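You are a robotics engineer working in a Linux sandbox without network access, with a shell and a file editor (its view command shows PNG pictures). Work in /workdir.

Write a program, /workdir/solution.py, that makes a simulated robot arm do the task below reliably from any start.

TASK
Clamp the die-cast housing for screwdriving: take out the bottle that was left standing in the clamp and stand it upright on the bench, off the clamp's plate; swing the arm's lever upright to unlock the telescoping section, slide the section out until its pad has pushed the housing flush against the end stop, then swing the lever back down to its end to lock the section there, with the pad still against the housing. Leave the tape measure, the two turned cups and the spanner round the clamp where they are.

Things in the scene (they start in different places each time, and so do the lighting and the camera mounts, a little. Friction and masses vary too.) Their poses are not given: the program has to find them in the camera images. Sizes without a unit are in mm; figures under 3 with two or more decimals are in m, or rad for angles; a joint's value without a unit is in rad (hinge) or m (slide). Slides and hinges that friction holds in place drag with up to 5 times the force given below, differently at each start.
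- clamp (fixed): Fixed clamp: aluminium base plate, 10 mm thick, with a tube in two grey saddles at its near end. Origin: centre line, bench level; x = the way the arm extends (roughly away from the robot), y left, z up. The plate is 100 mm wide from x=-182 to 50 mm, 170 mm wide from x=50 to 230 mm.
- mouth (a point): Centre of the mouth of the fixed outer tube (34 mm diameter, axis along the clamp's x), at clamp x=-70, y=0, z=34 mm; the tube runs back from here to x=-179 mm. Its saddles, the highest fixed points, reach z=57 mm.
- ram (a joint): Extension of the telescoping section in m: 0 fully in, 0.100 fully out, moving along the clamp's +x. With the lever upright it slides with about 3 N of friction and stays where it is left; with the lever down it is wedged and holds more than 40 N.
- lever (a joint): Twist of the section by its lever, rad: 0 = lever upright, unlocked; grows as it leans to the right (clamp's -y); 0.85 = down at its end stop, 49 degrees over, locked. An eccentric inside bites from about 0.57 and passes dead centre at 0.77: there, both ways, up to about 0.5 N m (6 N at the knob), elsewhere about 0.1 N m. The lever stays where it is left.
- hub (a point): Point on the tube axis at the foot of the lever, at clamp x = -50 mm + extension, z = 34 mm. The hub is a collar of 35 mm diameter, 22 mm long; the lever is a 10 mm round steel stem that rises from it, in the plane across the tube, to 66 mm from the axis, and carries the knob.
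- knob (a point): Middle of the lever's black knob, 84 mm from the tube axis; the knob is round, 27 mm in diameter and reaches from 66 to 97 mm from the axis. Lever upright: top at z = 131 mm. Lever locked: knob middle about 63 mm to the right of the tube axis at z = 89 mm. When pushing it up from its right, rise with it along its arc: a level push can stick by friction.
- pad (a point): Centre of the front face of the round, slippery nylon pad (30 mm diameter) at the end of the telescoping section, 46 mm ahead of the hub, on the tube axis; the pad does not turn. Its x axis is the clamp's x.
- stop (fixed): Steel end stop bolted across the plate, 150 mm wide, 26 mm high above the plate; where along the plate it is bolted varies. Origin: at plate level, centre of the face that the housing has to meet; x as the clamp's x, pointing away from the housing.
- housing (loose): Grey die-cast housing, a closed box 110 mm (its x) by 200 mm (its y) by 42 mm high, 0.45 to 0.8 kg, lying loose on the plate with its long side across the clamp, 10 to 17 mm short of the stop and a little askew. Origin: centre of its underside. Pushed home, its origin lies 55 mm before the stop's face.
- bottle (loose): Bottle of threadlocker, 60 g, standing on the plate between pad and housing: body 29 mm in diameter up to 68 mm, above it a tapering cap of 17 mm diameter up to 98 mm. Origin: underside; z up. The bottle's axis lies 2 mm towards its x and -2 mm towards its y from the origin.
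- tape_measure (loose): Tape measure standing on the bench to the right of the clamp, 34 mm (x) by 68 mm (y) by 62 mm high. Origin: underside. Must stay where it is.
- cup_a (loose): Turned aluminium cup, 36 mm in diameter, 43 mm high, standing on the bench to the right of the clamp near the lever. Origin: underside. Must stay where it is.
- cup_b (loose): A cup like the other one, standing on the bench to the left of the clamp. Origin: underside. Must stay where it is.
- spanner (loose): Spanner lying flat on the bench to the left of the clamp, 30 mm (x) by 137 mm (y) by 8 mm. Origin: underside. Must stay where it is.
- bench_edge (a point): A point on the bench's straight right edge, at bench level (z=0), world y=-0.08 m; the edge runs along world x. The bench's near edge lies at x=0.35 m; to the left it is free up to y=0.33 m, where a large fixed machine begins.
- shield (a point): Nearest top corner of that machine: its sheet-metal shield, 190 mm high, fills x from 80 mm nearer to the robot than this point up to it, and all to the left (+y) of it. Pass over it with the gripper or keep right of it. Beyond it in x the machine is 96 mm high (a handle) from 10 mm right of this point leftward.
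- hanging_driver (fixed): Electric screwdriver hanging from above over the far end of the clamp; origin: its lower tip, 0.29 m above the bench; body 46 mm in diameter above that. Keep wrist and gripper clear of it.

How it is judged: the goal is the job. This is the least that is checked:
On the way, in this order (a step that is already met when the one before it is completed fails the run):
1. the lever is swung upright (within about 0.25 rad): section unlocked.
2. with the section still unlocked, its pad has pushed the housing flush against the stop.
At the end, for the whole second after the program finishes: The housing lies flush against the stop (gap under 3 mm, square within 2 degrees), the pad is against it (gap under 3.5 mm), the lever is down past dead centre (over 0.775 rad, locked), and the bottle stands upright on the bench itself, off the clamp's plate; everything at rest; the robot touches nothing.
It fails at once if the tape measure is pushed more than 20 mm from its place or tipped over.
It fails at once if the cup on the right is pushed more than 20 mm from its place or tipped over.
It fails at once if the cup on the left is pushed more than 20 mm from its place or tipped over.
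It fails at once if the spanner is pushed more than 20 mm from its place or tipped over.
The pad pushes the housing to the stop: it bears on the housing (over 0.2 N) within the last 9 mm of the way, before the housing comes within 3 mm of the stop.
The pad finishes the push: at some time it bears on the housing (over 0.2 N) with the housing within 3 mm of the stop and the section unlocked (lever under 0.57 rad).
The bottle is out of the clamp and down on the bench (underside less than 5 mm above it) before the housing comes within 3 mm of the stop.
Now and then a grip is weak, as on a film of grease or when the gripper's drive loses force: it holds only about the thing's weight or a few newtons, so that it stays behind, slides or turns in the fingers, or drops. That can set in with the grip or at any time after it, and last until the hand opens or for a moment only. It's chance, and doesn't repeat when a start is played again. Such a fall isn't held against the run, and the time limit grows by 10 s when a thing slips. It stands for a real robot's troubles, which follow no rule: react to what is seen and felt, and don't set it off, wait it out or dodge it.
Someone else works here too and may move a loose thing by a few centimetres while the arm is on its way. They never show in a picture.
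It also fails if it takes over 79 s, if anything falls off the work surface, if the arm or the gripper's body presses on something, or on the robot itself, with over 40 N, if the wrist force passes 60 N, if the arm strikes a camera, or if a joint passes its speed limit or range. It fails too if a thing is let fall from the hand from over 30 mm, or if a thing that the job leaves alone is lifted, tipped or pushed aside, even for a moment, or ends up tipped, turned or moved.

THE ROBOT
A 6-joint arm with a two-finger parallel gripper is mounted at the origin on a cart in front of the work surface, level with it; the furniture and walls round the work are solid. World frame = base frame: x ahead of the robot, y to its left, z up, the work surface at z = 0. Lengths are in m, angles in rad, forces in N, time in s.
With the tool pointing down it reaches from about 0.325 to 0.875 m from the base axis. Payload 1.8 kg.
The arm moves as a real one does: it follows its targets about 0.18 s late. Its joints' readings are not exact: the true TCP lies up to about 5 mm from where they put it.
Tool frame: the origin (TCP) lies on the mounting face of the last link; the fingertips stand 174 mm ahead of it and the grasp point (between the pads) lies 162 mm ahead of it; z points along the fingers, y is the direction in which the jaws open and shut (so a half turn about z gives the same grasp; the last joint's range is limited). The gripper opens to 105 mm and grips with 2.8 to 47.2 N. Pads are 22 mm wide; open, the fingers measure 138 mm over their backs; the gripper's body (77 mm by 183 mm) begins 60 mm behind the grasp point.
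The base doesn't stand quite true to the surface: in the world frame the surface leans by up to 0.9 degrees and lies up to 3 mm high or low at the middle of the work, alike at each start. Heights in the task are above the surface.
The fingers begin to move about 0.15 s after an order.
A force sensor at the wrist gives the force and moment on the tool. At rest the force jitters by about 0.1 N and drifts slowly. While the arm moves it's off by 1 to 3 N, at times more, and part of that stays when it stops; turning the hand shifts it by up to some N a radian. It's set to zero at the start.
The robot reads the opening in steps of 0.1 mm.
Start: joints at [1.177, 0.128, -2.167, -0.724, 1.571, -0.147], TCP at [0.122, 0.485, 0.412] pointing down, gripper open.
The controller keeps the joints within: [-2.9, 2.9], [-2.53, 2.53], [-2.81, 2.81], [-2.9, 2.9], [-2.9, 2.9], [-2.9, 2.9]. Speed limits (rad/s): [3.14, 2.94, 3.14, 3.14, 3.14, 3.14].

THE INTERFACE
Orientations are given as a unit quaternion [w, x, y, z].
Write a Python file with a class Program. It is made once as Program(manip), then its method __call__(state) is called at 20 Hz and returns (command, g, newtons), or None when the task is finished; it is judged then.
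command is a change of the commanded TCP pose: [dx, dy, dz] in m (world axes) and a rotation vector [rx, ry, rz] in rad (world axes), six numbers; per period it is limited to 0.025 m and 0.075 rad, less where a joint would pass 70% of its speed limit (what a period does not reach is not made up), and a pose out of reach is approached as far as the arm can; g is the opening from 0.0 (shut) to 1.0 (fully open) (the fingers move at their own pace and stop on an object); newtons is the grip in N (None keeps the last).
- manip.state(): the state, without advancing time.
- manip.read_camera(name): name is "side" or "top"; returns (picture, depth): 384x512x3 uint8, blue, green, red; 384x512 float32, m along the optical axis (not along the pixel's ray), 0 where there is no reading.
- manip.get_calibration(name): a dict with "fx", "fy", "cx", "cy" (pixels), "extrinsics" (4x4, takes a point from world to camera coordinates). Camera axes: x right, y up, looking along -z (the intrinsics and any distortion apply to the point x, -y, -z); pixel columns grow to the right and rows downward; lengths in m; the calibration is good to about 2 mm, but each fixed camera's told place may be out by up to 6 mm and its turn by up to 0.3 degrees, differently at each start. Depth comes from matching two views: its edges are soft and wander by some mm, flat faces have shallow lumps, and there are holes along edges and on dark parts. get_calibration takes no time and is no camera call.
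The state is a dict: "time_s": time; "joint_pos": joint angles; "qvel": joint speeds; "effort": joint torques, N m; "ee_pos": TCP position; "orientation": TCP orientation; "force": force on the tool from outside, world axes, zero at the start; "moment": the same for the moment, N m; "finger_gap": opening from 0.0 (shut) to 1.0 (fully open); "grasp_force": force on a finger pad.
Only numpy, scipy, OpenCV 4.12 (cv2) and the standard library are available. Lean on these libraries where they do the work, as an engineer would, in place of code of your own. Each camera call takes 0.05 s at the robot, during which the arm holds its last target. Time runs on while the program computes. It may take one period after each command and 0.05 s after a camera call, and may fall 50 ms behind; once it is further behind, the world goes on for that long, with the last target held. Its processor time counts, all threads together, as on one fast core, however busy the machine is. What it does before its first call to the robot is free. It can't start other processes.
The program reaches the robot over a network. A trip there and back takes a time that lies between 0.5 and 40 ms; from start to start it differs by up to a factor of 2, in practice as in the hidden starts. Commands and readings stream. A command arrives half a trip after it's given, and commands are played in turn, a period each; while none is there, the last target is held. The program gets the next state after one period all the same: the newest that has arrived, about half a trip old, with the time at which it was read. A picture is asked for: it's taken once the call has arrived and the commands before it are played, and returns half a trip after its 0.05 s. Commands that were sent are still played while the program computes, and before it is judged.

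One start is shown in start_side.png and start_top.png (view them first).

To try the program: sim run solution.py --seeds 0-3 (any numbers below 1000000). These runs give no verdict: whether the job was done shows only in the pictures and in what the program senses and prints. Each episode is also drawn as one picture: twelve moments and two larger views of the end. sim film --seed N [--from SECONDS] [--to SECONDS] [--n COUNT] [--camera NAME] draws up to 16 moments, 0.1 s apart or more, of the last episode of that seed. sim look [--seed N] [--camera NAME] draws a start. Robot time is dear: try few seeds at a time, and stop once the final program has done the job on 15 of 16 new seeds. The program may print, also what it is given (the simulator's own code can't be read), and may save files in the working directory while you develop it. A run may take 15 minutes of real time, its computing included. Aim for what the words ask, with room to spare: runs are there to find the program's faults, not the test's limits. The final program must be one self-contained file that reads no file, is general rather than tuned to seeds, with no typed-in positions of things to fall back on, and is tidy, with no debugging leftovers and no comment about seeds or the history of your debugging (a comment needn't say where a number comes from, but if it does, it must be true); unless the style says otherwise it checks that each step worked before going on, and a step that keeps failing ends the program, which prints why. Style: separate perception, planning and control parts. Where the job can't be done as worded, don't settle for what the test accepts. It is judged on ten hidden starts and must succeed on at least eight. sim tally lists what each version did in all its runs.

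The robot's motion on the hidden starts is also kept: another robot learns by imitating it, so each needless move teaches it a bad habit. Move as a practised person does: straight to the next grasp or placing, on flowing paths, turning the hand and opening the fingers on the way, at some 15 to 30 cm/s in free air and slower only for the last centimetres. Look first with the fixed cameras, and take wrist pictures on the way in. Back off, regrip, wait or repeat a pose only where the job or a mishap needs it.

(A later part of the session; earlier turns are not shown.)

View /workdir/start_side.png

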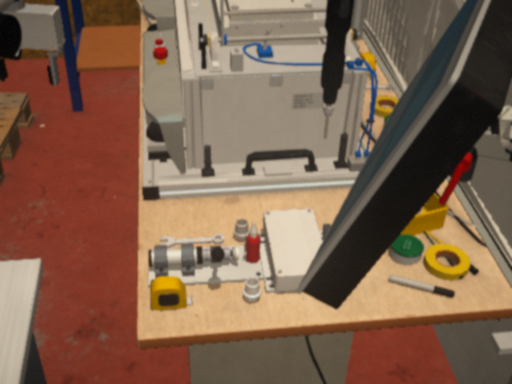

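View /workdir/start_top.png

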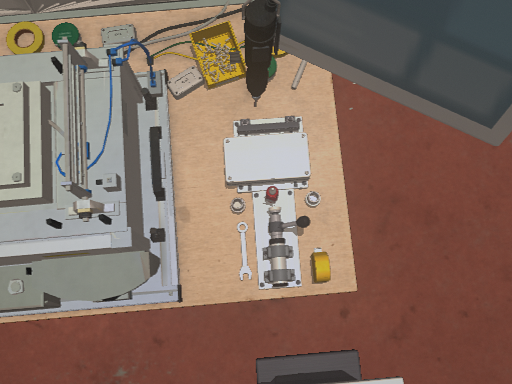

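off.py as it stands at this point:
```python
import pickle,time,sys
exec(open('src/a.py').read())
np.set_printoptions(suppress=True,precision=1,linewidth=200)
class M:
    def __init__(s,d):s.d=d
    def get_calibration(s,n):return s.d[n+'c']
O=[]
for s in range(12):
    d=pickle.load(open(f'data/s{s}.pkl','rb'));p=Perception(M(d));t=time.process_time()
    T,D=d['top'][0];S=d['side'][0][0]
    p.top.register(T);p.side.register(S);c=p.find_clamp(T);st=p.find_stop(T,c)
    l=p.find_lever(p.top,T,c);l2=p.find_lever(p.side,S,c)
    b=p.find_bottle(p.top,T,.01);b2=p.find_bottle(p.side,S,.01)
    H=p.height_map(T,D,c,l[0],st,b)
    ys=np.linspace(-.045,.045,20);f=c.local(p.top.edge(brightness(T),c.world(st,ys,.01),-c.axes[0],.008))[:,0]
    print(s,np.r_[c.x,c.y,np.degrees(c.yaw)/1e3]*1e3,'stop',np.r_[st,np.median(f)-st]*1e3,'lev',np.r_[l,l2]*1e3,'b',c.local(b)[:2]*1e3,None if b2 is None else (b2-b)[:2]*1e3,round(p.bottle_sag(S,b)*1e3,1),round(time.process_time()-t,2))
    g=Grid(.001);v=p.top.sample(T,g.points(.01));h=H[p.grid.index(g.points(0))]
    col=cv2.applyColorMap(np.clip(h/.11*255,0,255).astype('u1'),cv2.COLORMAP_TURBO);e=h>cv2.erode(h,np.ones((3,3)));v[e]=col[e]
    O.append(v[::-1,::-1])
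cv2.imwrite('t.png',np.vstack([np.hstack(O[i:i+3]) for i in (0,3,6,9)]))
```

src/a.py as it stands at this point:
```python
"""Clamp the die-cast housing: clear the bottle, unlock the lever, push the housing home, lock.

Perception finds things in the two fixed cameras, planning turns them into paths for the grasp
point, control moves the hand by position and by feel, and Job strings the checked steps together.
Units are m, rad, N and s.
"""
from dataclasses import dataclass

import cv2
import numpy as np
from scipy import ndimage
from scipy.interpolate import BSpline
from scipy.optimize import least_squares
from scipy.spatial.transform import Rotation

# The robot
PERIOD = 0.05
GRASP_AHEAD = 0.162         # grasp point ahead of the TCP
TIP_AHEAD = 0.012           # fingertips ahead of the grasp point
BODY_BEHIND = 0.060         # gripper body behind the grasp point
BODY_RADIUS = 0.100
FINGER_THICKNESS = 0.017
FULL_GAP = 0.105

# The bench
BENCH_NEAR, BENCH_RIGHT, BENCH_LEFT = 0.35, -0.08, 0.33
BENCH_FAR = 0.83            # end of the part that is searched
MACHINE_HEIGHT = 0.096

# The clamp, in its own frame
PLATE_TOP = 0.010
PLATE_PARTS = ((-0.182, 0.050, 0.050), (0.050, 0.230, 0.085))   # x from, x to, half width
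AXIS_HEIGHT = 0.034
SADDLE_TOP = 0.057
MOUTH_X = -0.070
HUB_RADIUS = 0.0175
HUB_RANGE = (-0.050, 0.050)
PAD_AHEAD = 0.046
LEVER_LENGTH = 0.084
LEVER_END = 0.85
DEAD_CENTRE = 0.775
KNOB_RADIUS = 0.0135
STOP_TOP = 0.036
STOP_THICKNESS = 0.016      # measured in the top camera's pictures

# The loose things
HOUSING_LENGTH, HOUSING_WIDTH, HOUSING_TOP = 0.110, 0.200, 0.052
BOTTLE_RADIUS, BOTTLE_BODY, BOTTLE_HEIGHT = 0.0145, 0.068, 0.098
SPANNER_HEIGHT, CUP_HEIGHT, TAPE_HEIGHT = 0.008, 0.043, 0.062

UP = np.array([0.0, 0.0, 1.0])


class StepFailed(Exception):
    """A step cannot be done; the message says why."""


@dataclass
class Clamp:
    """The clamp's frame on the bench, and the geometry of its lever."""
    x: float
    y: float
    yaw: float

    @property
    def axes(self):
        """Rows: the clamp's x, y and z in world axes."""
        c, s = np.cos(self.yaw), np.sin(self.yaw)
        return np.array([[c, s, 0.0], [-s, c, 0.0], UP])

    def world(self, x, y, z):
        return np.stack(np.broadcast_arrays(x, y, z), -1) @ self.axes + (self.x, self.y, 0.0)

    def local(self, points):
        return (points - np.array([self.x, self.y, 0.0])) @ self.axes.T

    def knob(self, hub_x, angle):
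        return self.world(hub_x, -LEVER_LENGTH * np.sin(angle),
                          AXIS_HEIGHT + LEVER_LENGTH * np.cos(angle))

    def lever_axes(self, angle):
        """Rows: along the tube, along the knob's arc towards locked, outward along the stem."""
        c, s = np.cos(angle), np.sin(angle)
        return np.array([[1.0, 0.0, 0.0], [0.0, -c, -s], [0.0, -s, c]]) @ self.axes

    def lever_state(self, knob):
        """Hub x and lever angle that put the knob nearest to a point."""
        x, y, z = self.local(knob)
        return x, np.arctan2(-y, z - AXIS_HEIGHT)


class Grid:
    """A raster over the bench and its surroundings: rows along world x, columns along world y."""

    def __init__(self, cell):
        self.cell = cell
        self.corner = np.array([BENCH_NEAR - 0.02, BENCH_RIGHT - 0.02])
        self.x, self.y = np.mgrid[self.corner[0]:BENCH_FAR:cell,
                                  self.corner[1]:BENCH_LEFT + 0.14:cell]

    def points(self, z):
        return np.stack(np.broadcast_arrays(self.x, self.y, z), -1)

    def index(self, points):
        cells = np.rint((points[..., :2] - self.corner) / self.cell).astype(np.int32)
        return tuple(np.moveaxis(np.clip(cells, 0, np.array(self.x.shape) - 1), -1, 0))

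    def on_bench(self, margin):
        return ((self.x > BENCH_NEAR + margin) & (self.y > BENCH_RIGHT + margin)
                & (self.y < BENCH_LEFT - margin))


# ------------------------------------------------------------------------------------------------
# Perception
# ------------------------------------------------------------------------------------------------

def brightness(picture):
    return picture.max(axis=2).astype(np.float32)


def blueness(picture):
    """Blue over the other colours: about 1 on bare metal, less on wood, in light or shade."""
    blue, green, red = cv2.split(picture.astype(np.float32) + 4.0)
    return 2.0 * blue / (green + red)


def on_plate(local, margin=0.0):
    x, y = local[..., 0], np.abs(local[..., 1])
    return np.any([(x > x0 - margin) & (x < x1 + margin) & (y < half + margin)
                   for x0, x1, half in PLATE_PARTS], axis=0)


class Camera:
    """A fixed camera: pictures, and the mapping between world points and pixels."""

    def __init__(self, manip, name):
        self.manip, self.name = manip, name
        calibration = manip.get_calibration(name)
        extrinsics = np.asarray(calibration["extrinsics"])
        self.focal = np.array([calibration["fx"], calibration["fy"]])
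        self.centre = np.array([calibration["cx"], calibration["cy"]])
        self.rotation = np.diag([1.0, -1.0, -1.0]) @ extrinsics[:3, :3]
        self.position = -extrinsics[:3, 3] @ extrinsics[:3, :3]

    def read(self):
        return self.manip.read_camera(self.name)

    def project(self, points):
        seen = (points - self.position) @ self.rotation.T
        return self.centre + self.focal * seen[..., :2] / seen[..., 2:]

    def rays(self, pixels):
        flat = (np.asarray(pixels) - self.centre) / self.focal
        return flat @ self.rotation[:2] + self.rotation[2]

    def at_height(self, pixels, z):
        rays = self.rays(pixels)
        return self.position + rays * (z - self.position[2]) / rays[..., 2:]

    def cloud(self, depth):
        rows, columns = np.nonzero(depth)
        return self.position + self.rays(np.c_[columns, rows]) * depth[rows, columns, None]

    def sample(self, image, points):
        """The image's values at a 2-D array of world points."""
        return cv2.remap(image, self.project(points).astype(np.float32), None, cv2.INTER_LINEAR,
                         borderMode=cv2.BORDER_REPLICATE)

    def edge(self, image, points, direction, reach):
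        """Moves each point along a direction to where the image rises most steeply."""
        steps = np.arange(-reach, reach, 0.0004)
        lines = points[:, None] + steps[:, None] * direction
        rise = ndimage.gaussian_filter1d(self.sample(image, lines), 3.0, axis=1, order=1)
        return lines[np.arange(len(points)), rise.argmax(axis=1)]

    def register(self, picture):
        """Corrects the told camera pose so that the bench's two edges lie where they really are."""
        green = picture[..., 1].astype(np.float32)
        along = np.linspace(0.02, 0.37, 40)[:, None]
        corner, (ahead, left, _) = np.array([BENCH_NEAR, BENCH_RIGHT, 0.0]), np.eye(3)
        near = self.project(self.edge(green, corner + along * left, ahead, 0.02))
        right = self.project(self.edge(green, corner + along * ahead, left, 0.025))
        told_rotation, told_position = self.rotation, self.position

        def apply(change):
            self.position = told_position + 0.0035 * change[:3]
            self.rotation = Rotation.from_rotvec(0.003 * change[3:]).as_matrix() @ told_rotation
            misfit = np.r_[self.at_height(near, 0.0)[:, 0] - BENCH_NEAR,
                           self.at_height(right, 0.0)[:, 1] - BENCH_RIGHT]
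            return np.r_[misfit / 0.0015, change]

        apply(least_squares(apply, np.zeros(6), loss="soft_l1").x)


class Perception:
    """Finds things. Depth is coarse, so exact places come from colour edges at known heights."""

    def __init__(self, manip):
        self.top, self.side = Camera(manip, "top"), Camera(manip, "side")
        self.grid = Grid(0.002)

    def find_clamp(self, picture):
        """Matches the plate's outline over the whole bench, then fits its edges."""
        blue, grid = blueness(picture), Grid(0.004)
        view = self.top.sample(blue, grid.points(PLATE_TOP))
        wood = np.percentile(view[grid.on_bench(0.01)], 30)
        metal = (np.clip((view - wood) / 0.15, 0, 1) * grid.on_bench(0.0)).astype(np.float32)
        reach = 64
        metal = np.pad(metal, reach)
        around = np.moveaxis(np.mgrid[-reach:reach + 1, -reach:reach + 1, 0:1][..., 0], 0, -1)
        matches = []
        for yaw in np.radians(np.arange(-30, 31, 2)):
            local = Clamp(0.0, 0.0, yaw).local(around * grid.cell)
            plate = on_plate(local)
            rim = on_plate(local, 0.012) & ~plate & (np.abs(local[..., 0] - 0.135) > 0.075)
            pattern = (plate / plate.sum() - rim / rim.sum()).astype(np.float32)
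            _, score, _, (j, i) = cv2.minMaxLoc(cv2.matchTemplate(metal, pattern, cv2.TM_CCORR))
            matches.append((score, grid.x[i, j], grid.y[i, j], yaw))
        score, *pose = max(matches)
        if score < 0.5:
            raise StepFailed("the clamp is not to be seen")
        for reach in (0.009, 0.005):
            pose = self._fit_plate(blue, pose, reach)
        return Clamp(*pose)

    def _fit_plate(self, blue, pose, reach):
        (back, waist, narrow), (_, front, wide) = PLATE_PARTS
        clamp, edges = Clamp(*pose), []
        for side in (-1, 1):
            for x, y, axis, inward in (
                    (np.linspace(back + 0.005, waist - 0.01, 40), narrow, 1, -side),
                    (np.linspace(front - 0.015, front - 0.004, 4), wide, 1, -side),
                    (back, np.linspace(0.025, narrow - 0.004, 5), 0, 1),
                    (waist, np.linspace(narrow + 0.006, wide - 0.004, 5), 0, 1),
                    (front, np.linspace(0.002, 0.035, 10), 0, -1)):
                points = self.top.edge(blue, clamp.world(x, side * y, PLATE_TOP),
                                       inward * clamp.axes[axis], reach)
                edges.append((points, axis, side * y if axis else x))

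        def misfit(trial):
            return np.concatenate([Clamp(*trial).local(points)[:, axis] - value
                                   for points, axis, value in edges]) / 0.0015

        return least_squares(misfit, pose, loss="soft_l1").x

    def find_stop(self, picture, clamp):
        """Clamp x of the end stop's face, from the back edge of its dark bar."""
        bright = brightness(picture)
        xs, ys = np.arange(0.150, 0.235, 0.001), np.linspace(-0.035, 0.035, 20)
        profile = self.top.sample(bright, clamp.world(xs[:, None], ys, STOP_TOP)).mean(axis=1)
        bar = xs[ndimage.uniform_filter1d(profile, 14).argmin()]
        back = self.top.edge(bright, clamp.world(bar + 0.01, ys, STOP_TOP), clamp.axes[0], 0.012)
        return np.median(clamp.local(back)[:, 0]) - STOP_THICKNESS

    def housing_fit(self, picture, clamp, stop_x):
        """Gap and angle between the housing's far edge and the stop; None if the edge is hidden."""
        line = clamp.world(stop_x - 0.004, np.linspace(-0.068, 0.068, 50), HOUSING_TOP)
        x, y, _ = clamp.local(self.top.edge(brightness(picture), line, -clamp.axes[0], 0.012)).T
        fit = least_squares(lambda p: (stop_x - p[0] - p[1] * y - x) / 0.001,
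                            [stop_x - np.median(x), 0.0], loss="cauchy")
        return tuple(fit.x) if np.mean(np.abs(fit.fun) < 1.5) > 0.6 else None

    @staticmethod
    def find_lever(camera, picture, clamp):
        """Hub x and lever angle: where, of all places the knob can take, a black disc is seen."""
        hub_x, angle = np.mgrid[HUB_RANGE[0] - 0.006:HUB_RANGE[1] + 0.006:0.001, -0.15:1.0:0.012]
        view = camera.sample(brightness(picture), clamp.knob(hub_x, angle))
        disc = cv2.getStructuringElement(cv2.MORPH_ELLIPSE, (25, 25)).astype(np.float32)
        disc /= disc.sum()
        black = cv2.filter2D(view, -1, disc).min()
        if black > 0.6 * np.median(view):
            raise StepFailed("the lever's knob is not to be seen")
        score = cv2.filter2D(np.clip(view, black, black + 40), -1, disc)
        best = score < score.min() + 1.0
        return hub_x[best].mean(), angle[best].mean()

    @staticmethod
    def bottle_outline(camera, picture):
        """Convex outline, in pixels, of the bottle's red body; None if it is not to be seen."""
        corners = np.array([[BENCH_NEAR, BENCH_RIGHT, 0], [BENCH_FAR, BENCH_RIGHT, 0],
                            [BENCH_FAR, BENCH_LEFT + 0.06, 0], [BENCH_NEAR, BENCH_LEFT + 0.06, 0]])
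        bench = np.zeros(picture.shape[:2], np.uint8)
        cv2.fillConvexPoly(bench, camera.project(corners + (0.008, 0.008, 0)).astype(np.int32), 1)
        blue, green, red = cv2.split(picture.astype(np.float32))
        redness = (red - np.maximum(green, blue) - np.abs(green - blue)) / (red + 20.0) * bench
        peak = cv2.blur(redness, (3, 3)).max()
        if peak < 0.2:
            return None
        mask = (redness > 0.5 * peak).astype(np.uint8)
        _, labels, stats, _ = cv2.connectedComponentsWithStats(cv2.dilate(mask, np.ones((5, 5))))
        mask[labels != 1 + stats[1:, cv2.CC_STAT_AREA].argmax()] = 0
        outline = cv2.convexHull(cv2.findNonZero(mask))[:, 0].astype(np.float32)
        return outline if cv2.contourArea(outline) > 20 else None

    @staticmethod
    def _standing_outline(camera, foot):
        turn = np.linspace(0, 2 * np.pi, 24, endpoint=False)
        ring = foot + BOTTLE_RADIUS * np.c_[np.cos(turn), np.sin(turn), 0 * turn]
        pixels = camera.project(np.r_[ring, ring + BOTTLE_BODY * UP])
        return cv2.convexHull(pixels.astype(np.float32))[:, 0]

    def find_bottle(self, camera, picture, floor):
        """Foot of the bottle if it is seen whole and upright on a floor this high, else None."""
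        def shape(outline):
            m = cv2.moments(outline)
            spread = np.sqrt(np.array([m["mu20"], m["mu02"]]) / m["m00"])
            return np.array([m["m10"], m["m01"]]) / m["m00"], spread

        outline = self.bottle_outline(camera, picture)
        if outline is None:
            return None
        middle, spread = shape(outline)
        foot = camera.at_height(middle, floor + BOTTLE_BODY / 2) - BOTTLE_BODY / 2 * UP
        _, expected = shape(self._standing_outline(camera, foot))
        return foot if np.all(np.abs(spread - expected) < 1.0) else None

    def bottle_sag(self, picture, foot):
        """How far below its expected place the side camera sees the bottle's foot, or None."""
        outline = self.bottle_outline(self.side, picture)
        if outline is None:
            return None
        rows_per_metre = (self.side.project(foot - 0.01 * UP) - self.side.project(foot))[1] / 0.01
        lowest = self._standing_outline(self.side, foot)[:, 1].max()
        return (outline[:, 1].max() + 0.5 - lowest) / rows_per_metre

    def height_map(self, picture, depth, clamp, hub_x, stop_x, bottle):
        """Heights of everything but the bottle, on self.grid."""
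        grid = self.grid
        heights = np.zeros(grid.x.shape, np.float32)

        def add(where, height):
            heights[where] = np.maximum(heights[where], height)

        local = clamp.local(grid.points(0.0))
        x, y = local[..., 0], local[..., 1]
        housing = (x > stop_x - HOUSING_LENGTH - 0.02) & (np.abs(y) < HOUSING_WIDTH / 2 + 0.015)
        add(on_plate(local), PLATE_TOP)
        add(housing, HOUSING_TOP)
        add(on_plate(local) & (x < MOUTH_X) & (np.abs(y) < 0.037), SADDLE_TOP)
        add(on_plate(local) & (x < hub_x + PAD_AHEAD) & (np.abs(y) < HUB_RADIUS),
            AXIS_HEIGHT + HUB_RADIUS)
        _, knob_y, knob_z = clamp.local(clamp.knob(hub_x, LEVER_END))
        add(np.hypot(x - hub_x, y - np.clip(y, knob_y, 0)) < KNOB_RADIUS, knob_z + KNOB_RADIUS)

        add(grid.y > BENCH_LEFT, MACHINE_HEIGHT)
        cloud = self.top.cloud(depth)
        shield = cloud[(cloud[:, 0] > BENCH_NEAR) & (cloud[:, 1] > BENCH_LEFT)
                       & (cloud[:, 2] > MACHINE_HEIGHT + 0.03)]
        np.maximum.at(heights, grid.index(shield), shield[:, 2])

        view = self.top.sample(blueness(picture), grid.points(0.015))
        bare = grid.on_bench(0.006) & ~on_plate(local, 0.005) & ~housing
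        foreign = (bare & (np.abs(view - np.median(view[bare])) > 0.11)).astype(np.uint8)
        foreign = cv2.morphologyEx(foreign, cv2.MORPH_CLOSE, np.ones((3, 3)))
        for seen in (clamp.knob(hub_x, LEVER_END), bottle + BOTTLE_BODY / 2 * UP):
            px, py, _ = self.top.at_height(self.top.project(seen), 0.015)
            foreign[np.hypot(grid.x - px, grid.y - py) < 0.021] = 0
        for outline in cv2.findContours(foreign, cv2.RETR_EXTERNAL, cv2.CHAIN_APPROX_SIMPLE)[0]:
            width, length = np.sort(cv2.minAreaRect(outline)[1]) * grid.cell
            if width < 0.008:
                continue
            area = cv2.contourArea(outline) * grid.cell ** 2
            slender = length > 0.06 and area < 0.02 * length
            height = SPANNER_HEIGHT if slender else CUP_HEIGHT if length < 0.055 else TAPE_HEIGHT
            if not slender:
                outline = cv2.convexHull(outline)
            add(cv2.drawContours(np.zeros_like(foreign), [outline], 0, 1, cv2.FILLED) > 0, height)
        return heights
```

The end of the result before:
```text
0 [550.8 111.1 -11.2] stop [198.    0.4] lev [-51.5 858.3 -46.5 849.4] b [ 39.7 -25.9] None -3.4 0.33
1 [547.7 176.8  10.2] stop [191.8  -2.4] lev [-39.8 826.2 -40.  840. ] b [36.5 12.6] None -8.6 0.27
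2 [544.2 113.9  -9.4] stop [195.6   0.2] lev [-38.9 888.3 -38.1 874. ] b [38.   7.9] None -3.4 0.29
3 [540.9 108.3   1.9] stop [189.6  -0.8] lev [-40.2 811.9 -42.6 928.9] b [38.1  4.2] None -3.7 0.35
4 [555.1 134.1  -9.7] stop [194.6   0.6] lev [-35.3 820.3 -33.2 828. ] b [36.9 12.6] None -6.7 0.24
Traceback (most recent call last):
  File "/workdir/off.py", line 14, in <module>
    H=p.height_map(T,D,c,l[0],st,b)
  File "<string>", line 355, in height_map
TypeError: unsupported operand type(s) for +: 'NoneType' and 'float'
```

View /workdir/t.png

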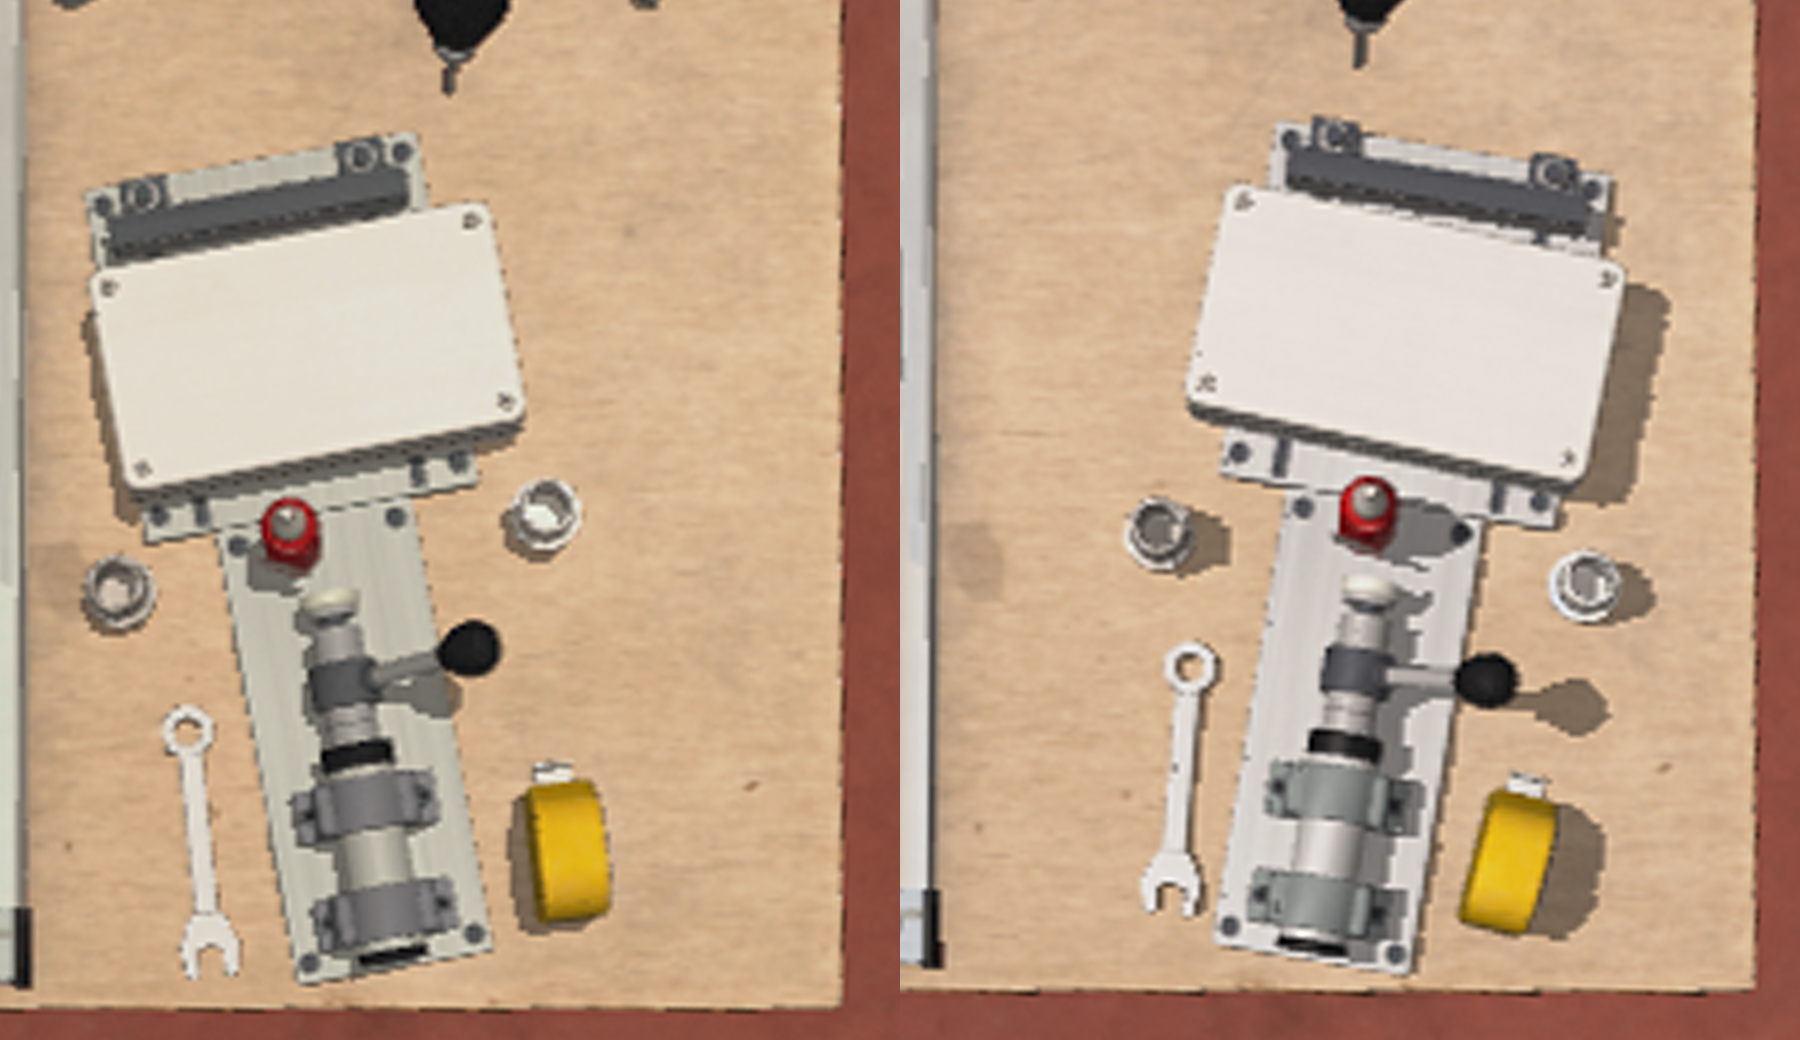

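```bash
cd /workdir; cat > off2.py <<'E'
exec(open('off.py').read().split('O=[]')[0])
O=[]
for s in range(12):
    d=pickle.load(open(f'data/s{s}.pkl','rb'));p=Perception(M(d))
    T,D=d['top'][0];S=d['side'][0][0]
    p.top.register(T);p.side.register(S);c=p.find_clamp(T);col=[]
    o=p.bottle_outline(p.top,T);m=cv2.moments(o);foot=p.top.at_height(np.array([m['m10'],m['m01']])/m['m00'],.044)-.034*UP
    def crop(im,cen,polys):
        u,v=np.rint(cen).astype(int)-24;z=cv2.resize(im[v:v+48,u:u+48],None,fx=5,fy=5,interpolation=0)
        for q,k in zip(polys,((0,255,0),(255,0,0))):cv2.polylines(z,[np.rint((q-(u,v))*5+2).astype('i4')],True,k)
        return z
    for cam,im in((p.top,T),(p.side,S)):
        o=p.bottle_outline(cam,im);col.append(crop(im,o.mean(0),[o,p._standing_outline(cam,foot)]))
        k=cam.project(c.knob(p.find_lever(cam,im,c)[0],.85));a=np.linspace(0,6.28,20)
        col.append(crop(im,k,[k+6.5*np.c_[np.cos(a),np.sin(a)]]))
    O.append(np.hstack(col))
cv2.imwrite('t.png',np.vstack([np.hstack(O[i:i+2]) for i in range(0,12,2)]))
E
python3 off2.py
```

View /workdir/t.png

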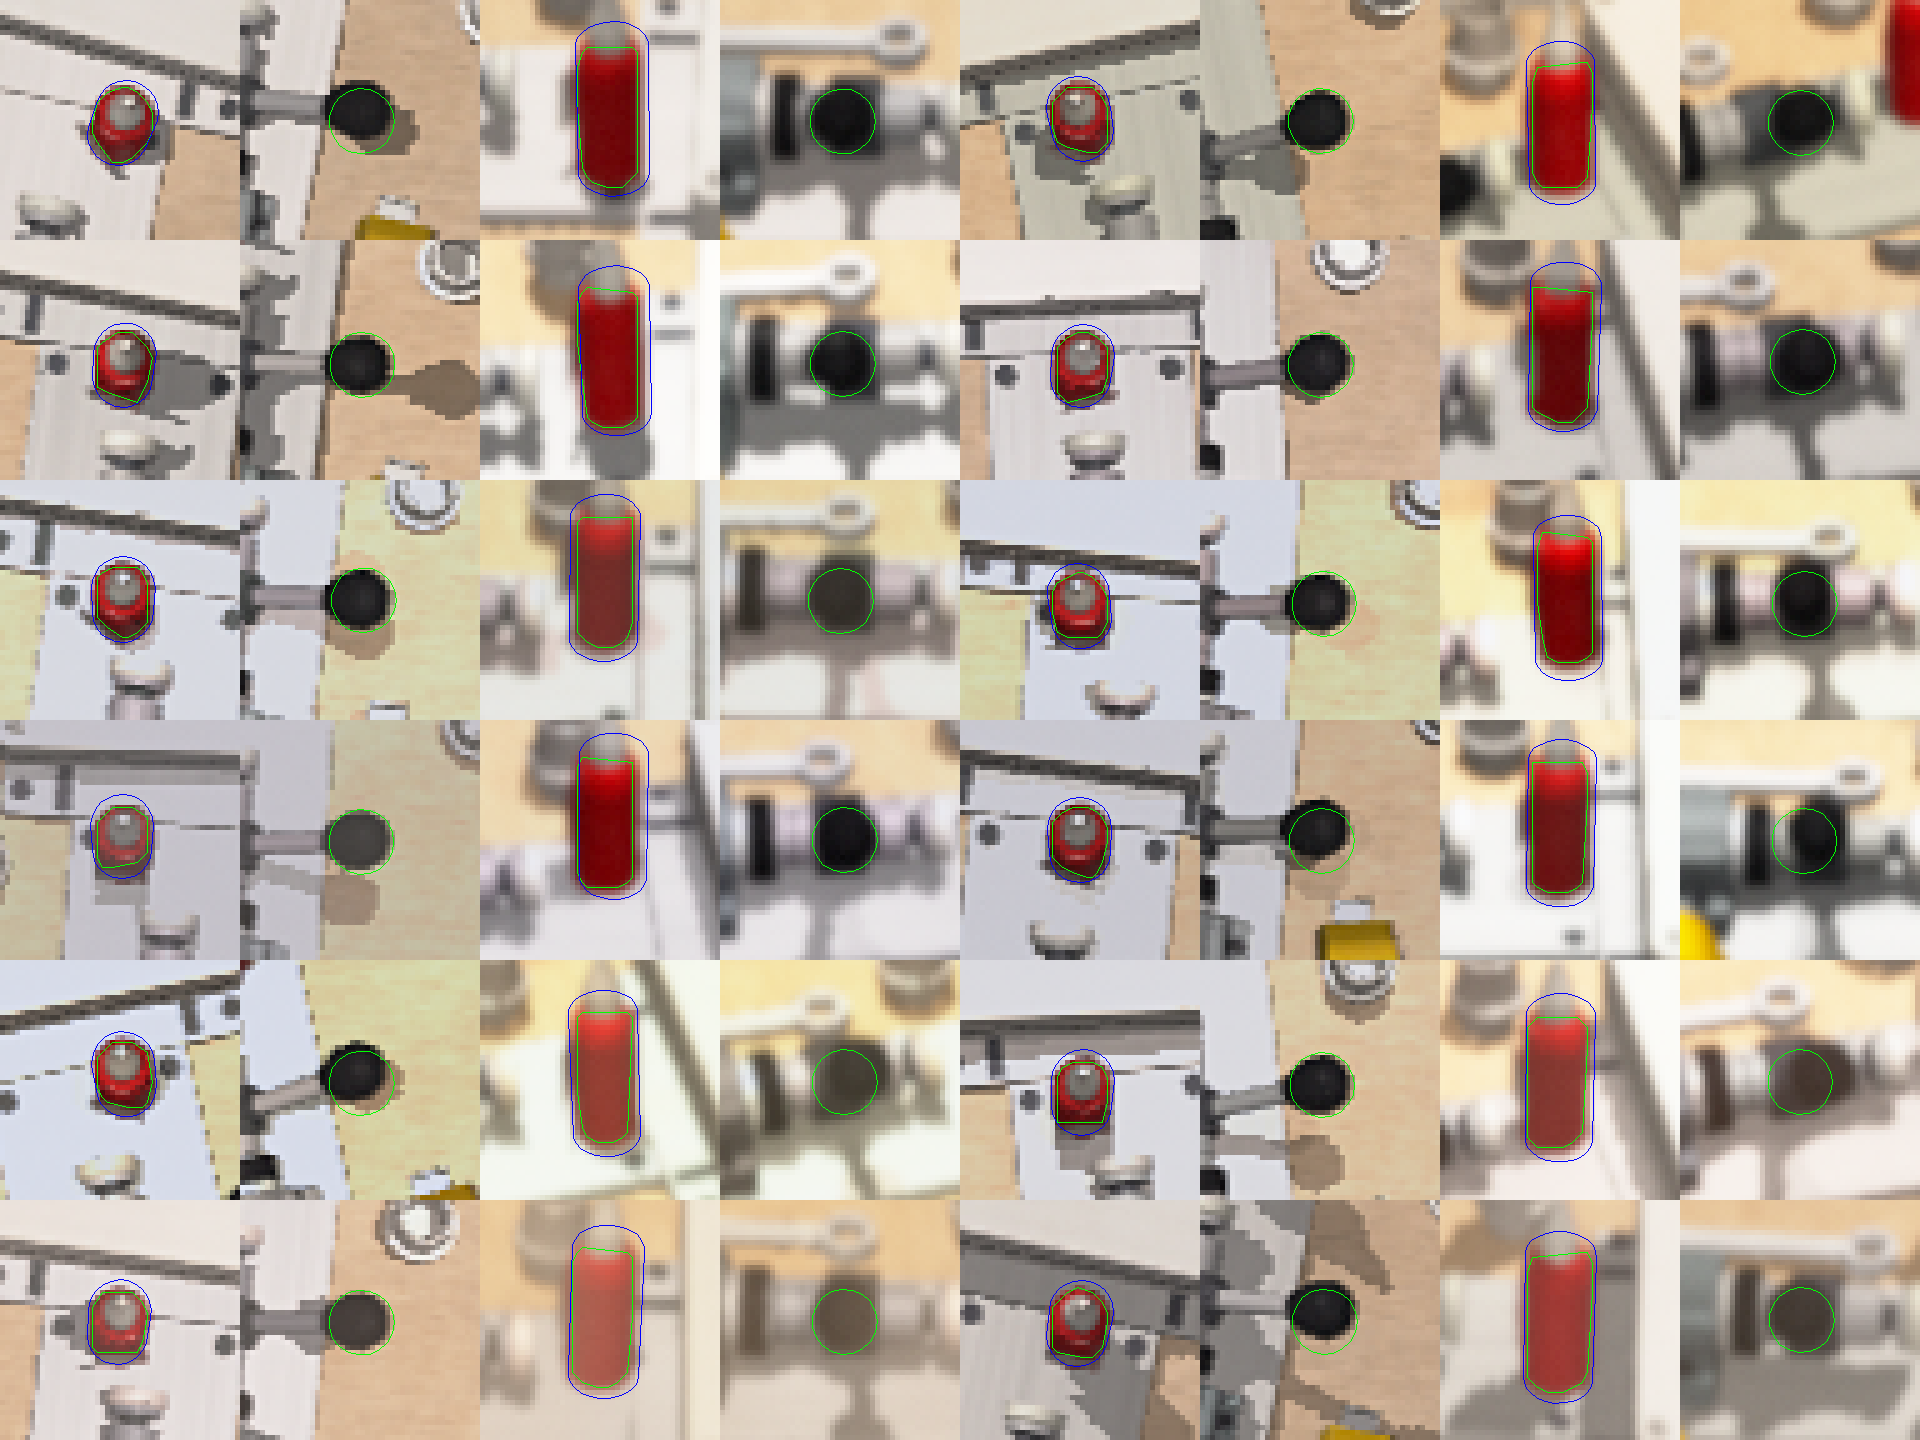

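```bash
cd /workdir; python3 - <<'E'
s=open('src/a.py').read()
a=s.index("        view = camera.sample(brightness(picture), clamp.knob(hub_x, angle))");b=s.index("        return hub_x[best]")
s=s[:a]+'''        places, bright = clamp.knob(hub_x, angle), brightness(picture)
        radius = KNOB_RADIUS * camera.focal[0] / np.linalg.norm(clamp.knob(0, 0) - camera.position)
        disc = np.clip(radius + 0.5 - np.hypot(*np.mgrid[-9:10, -9:10]), 0, 1)

        def disc_means(image):
            return camera.sample(cv2.filter2D(image, -1, disc / disc.sum()), places)

        means = disc_means(bright)
        black = means.min()
        if black > 0.75 * np.median(means):
            raise StepFailed("the lever's knob is not to be seen")
        score = disc_means(np.minimum(bright, black + 40))
        best = score < score.min() + 1.0
'''+s[b:]
s=s.replace('''        ring = foot + BOTTLE_RADIUS * np.c_''','''        ring = foot + RED_RADIUS * np.c_''').replace("BOTTLE_RADIUS, BOTTLE_BODY, BOTTLE_HEIGHT = 0.0145, 0.068, 0.098","BOTTLE_RADIUS, BOTTLE_HEIGHT = 0.0145, 0.098\nRED_RADIUS, RED_HEIGHT = 0.0125, 0.062      # the part of the bottle that shows as clearly red").replace("BOTTLE_BODY","RED_HEIGHT")
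s=s.replace('''            add(cv2.drawContours(np.zeros_like(foreign), [outline], 0, 1, cv2.FILLED) > 0, height)
        return heights''','''            thing = cv2.drawContours(np.zeros_like(foreign), [outline], 0, 1, cv2.FILLED)
            add(grid.grown(thing, LOOSE_MARGIN) > 0, height)
        return heights''').replace("\nUP = ","LOOSE_MARGIN = 0.006        # extra room left round the things that must not be touched\n\nUP = ")
s=s.replace('''    def on_bench(self''','''    def grown(self, values, radius):
        size = 2 * round(radius / self.cell) + 1
        return cv2.dilate(values, cv2.getStructuringElement(cv2.MORPH_ELLIPSE, (size, size)))

    def on_bench(self''')
open('src/a.py','w').write(s)
E
cat > src/b.py <<'E'

# ------------------------------------------------------------------------------------------------
# Planning. A pose is (x, y, z, yaw) of the grasp point, hand down, yaw being the jaws' direction.
# ------------------------------------------------------------------------------------------------

FREE_SPEED, CARRY_SPEED, TURN_SPEED = 0.28, 0.18, 1.3
ACCELERATION, DECELERATION = 0.7, 0.35
BOTTLE_GRIP_HEIGHT = 0.050  # grasp point above the bottle's foot
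OPEN_GAP = 0.058
HEADROOM = 0.012


def curve(*corners):
    """Dense poses from the first corner to the last, with those between rounded off."""
    corners = np.array(corners)
    degree = min(2, len(corners) - 1)
    knots = np.pad(np.linspace(0, 1, len(corners) - degree + 1), degree, mode="edge")
    return BSpline(knots, corners, degree)(np.linspace(0, 1, 120))


def timed(path, speed, start_speed=0.0, end_speed=0.0):
    """One pose per period along a path, speeding up and slowing down smoothly."""
    steps = np.diff(path, axis=0)
    lengths = np.maximum(np.linalg.norm(steps[:, :3], axis=1),
                         np.abs(steps[:, 3]) * speed / TURN_SPEED)
    along = np.r_[0.0, np.cumsum(lengths)]
    marks, now = [0.0], start_speed
    while marks[-1] < along[-1]:
        braking = np.sqrt(end_speed ** 2 + 2 * DECELERATION * (along[-1] - marks[-1]))
        now = min(speed, now + ACCELERATION * PERIOD, braking - DECELERATION * PERIOD / 2)
        marks.append(marks[-1] + max(now, 0.01) * PERIOD)
    return np.column_stack([np.interp(marks[1:], along, values) for values in path.T])


def reach_over(start, goal, clear_z):
    """Path that leaves upward if need be, crosses above clear_z and comes down on the goal."""
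    def above(pose, z):
        return np.r_[pose[:2], z, pose[3]]

    rise = [above(start, clear_z - 0.02), above(start, clear_z + 0.012)]
    rise = [pose for pose in rise if pose[2] > start[2] + 0.012]
    crest = max(clear_z + 0.012, (start[2] + clear_z) / 2)
    return curve(start, *rise, above(goal, crest),
                 above(goal, max(goal[2] + 0.005, clear_z - 0.03)), goal)


def rectangle(half_length, half_width, count):
    """Points, as complex numbers, round a rectangle whose length lies along the jaws."""
    long_side = np.linspace(-half_length, half_length, count) + 1j * half_width
    return np.r_[long_side, long_side.conj(), half_length, -half_length]


def plan_carry(grid, heights, clamp, grasp):
    """Path that takes the held bottle to just above a free spot on the bench.

    The hand turns on the way to the yaw that the knob needs. Short and low routes are preferred.
    """
    def under(height_map, points):
        return height_map[grid.index(np.stack([points.real, points.imag], -1))]

    local = clamp.local(grid.points(0.0))
    room = ndimage.distance_transform_edt((heights == 0) & grid.on_bench(0.005)) * grid.cell
    lever_zone = (local[..., 1] < 0) & (local[..., 1] > -LEVER_LENGTH - 0.045)
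    free = (room > BOTTLE_RADIUS + 0.010) & grid.on_bench(0.03) & ~lever_zone
    start = complex(*grasp[:2])
    spots = (grid.x + 1j * grid.y)[::4, ::4][free[::4, ::4]]
    spots = spots[np.argsort(np.abs(spots - start))[:160]]

    # Routes are cubic curves that leave the gap between pad and housing sideways.
    ahead = np.exp(1j * clamp.yaw)
    spot, lead, bend = (a.reshape(-1, 1) for a in np.meshgrid(
        spots, (0.03, 0.06, 0.09), (0.0, 0.04j, 0.08j, 0.11j, 0.06j - 0.03, 0.11j - 0.03)))
    side = np.sign(((spot - start) / ahead).imag)
    t = np.linspace(0, 1, 25)
    routes = ((1 - t) ** 3 * start + 3 * (1 - t) ** 2 * t * (start + 1j * side * lead * ahead)
              + 3 * (1 - t) * t ** 2 * (spot + (bend.real - 1j * side * bend.imag) * ahead)
              + t ** 3 * spot)
    along = np.cumsum(np.abs(np.diff(routes, prepend=start)), axis=1)
    yaws = grasp[3] + (clamp.yaw - grasp[3]) * along / along[:, -1:]

    near = grid.grown(heights, 0.008)
    jaws = np.exp(1j * yaws)[..., None]
    tip_height = BOTTLE_GRIP_HEIGHT - TIP_AHEAD

    def highest(outline, part):
        return under(near, routes[:, part, None] + jaws[:, part] * outline).max(axis=(1, 2))

    fingers = rectangle(BOTTLE_RADIUS + FINGER_THICKNESS, 0.012, 2)
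    open_fingers = rectangle(OPEN_GAP / 2 + FINGER_THICKNESS, 0.014, 5)
    body = rectangle(*BODY_HALF_SIZE, 6)
    way, end = slice(None, None, 3), slice(-1, None)
    foot_z = HEADROOM + np.max([
        under(grid.grown(heights, BOTTLE_RADIUS + 0.006), routes[:, 2:]).max(axis=1),
        highest(fingers, way) - tip_height - 0.004,
        highest(body, way) - BOTTLE_GRIP_HEIGHT - BODY_BEHIND], axis=0)
    fits = ((highest(open_fingers, end) < tip_height - HEADROOM)
            & (highest(body, end) < BOTTLE_GRIP_HEIGHT + BODY_BEHIND - HEADROOM))
    if not fits.any():
        raise StepFailed("there is no free spot on the bench for the bottle")
    cost = along[:, -1] + 4.0 * foot_z - 2.0 * np.minimum(under(room, spot[:, 0]), 0.036)
    best = np.where(fits, cost, np.inf).argmin()

    level = np.full(len(t), max(foot_z[best], PLATE_TOP + HEADROOM) + BOTTLE_GRIP_HEIGHT)
    return np.c_[routes[best].real, routes[best].imag, level, yaws[best]]

E
sed -i 's/^BODY_RADIUS = 0.100/BODY_HALF_SIZE = (0.092, 0.039)/' src/a.py
python3 - <<'E'
s=open('off.py').read()
s=s.replace("exec(open('src/a.py').read())","exec(open('src/a.py').read()+open('src/b.py').read())")
s=s.replace("    O.append(v","""    t=time.process_time();P=plan_carry(p.grid,H,c,np.r_[b+.05*UP,c.yaw-np.pi/2]);print('   plan',c.local(P[-1,:3])*1e3,round(time.process_time()-t,3))
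    for q in P: i,j=g.index(q);cv2.circle(v,(int(j),int(i)),1,(0,160,0))
    cv2.circle(v,(int(j),int(i)),14,(0,160,0))
    O.append(v""")
open('off.py','w').write(s)
E
python3 off.py
```

View /workdir/t.png

```text
0 [550.8 111.1 -11.2] stop [198.    0.4] lev [-47.  804.  -45.6 847.1] b [ 40.2 -26. ] [-2.2  0.7] -1.5 0.32
   plan [-39.8 135.8  72. ] 0.108
1 [547.7 176.8  10.2] stop [191.8  -2.4] lev [-40.  804.  -39.9 838.4] b [37.  12.6] None -6.7 0.3
   plan [-52.1 126.4  72. ] 0.125
2 [544.2 113.9  -9.4] stop [195.6   0.2] lev [-39.9 808.5 -38.1 854. ] b [38.5  7.9] [-3.2  1.3] -1.5 0.29
   plan [-61.7 137.8  72. ] 0.135
3 [540.9 108.3   1.9] stop [189.6  -0.8] lev [-39.8 810.  -41.7 859.3] b [38.5  4.1] [-1.6  0.4] -1.8 0.31
   plan [-38.5 137.1  72. ] 0.124
4 [555.1 134.1  -9.7] stop [194.6   0.6] lev [-35.8 793.2 -33.1 826. ] b [37.4 12.7] [0.1 2.3] -4.8 0.29
   plan [-40.8 137.   72. ] 0.14
5 [553.  162.9  -5. ] stop [188.    0.4] lev [-41.6 782.6 -39.8 840.5] b [38.7 23.8] [-0.8  5.2] -7.1 0.29
   plan [-58.  124.5  72. ] 0.144
6 [549.3 118.6  -2.9] stop [200.2  -0.6] lev [-43.8 807.  -44.3 844.7] b [37.  24.7] [-4.3  0.1] -3.5 0.29
   plan [-34.3 139.9  72. ] 0.132
7 [550.4 172.1  -6.3] stop [191.6   0. ] lev [-49.3 780.  -47.8 864. ] b [36.6 -4.1] [-0.9  2.7] -4.8 0.29
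   plan [  54.7 -171.1  105. ] 0.13
8 [545.6 181.    6.6] stop [198.2   0.4] lev [-47.5 798.  -49.2 831.8] b [ 35.8 -17.7] [-0.5  3.4] -4.7 0.3
   plan [ -58.6 -163.4   72. ] 0.129
9 [554.4 112.7   6.3] stop [196.6  -3.4] lev [-41.9 800.4 -44.8 846. ] b [36.4 15.5] None -4.8 0.29
   plan [-50.5 129.6  72. ] 0.132
10 [556.  105.   -8.1] stop [194.    0.4] lev [-36.7 799.7 -36.  828. ] b [40.3 12.7] [-1.9  1.5] -2.8 0.29
   plan [-53.3 132.8  72. ] 0.132
11 [540.7 132.8 -10.8] stop [189.8   0.8] lev [-48.  810.  -45.1 832.5] b [ 40.8 -11.4] [-0.3  1.8] -2.7 0.3
   plan [-59.3 126.4  72. ] 0.131
```

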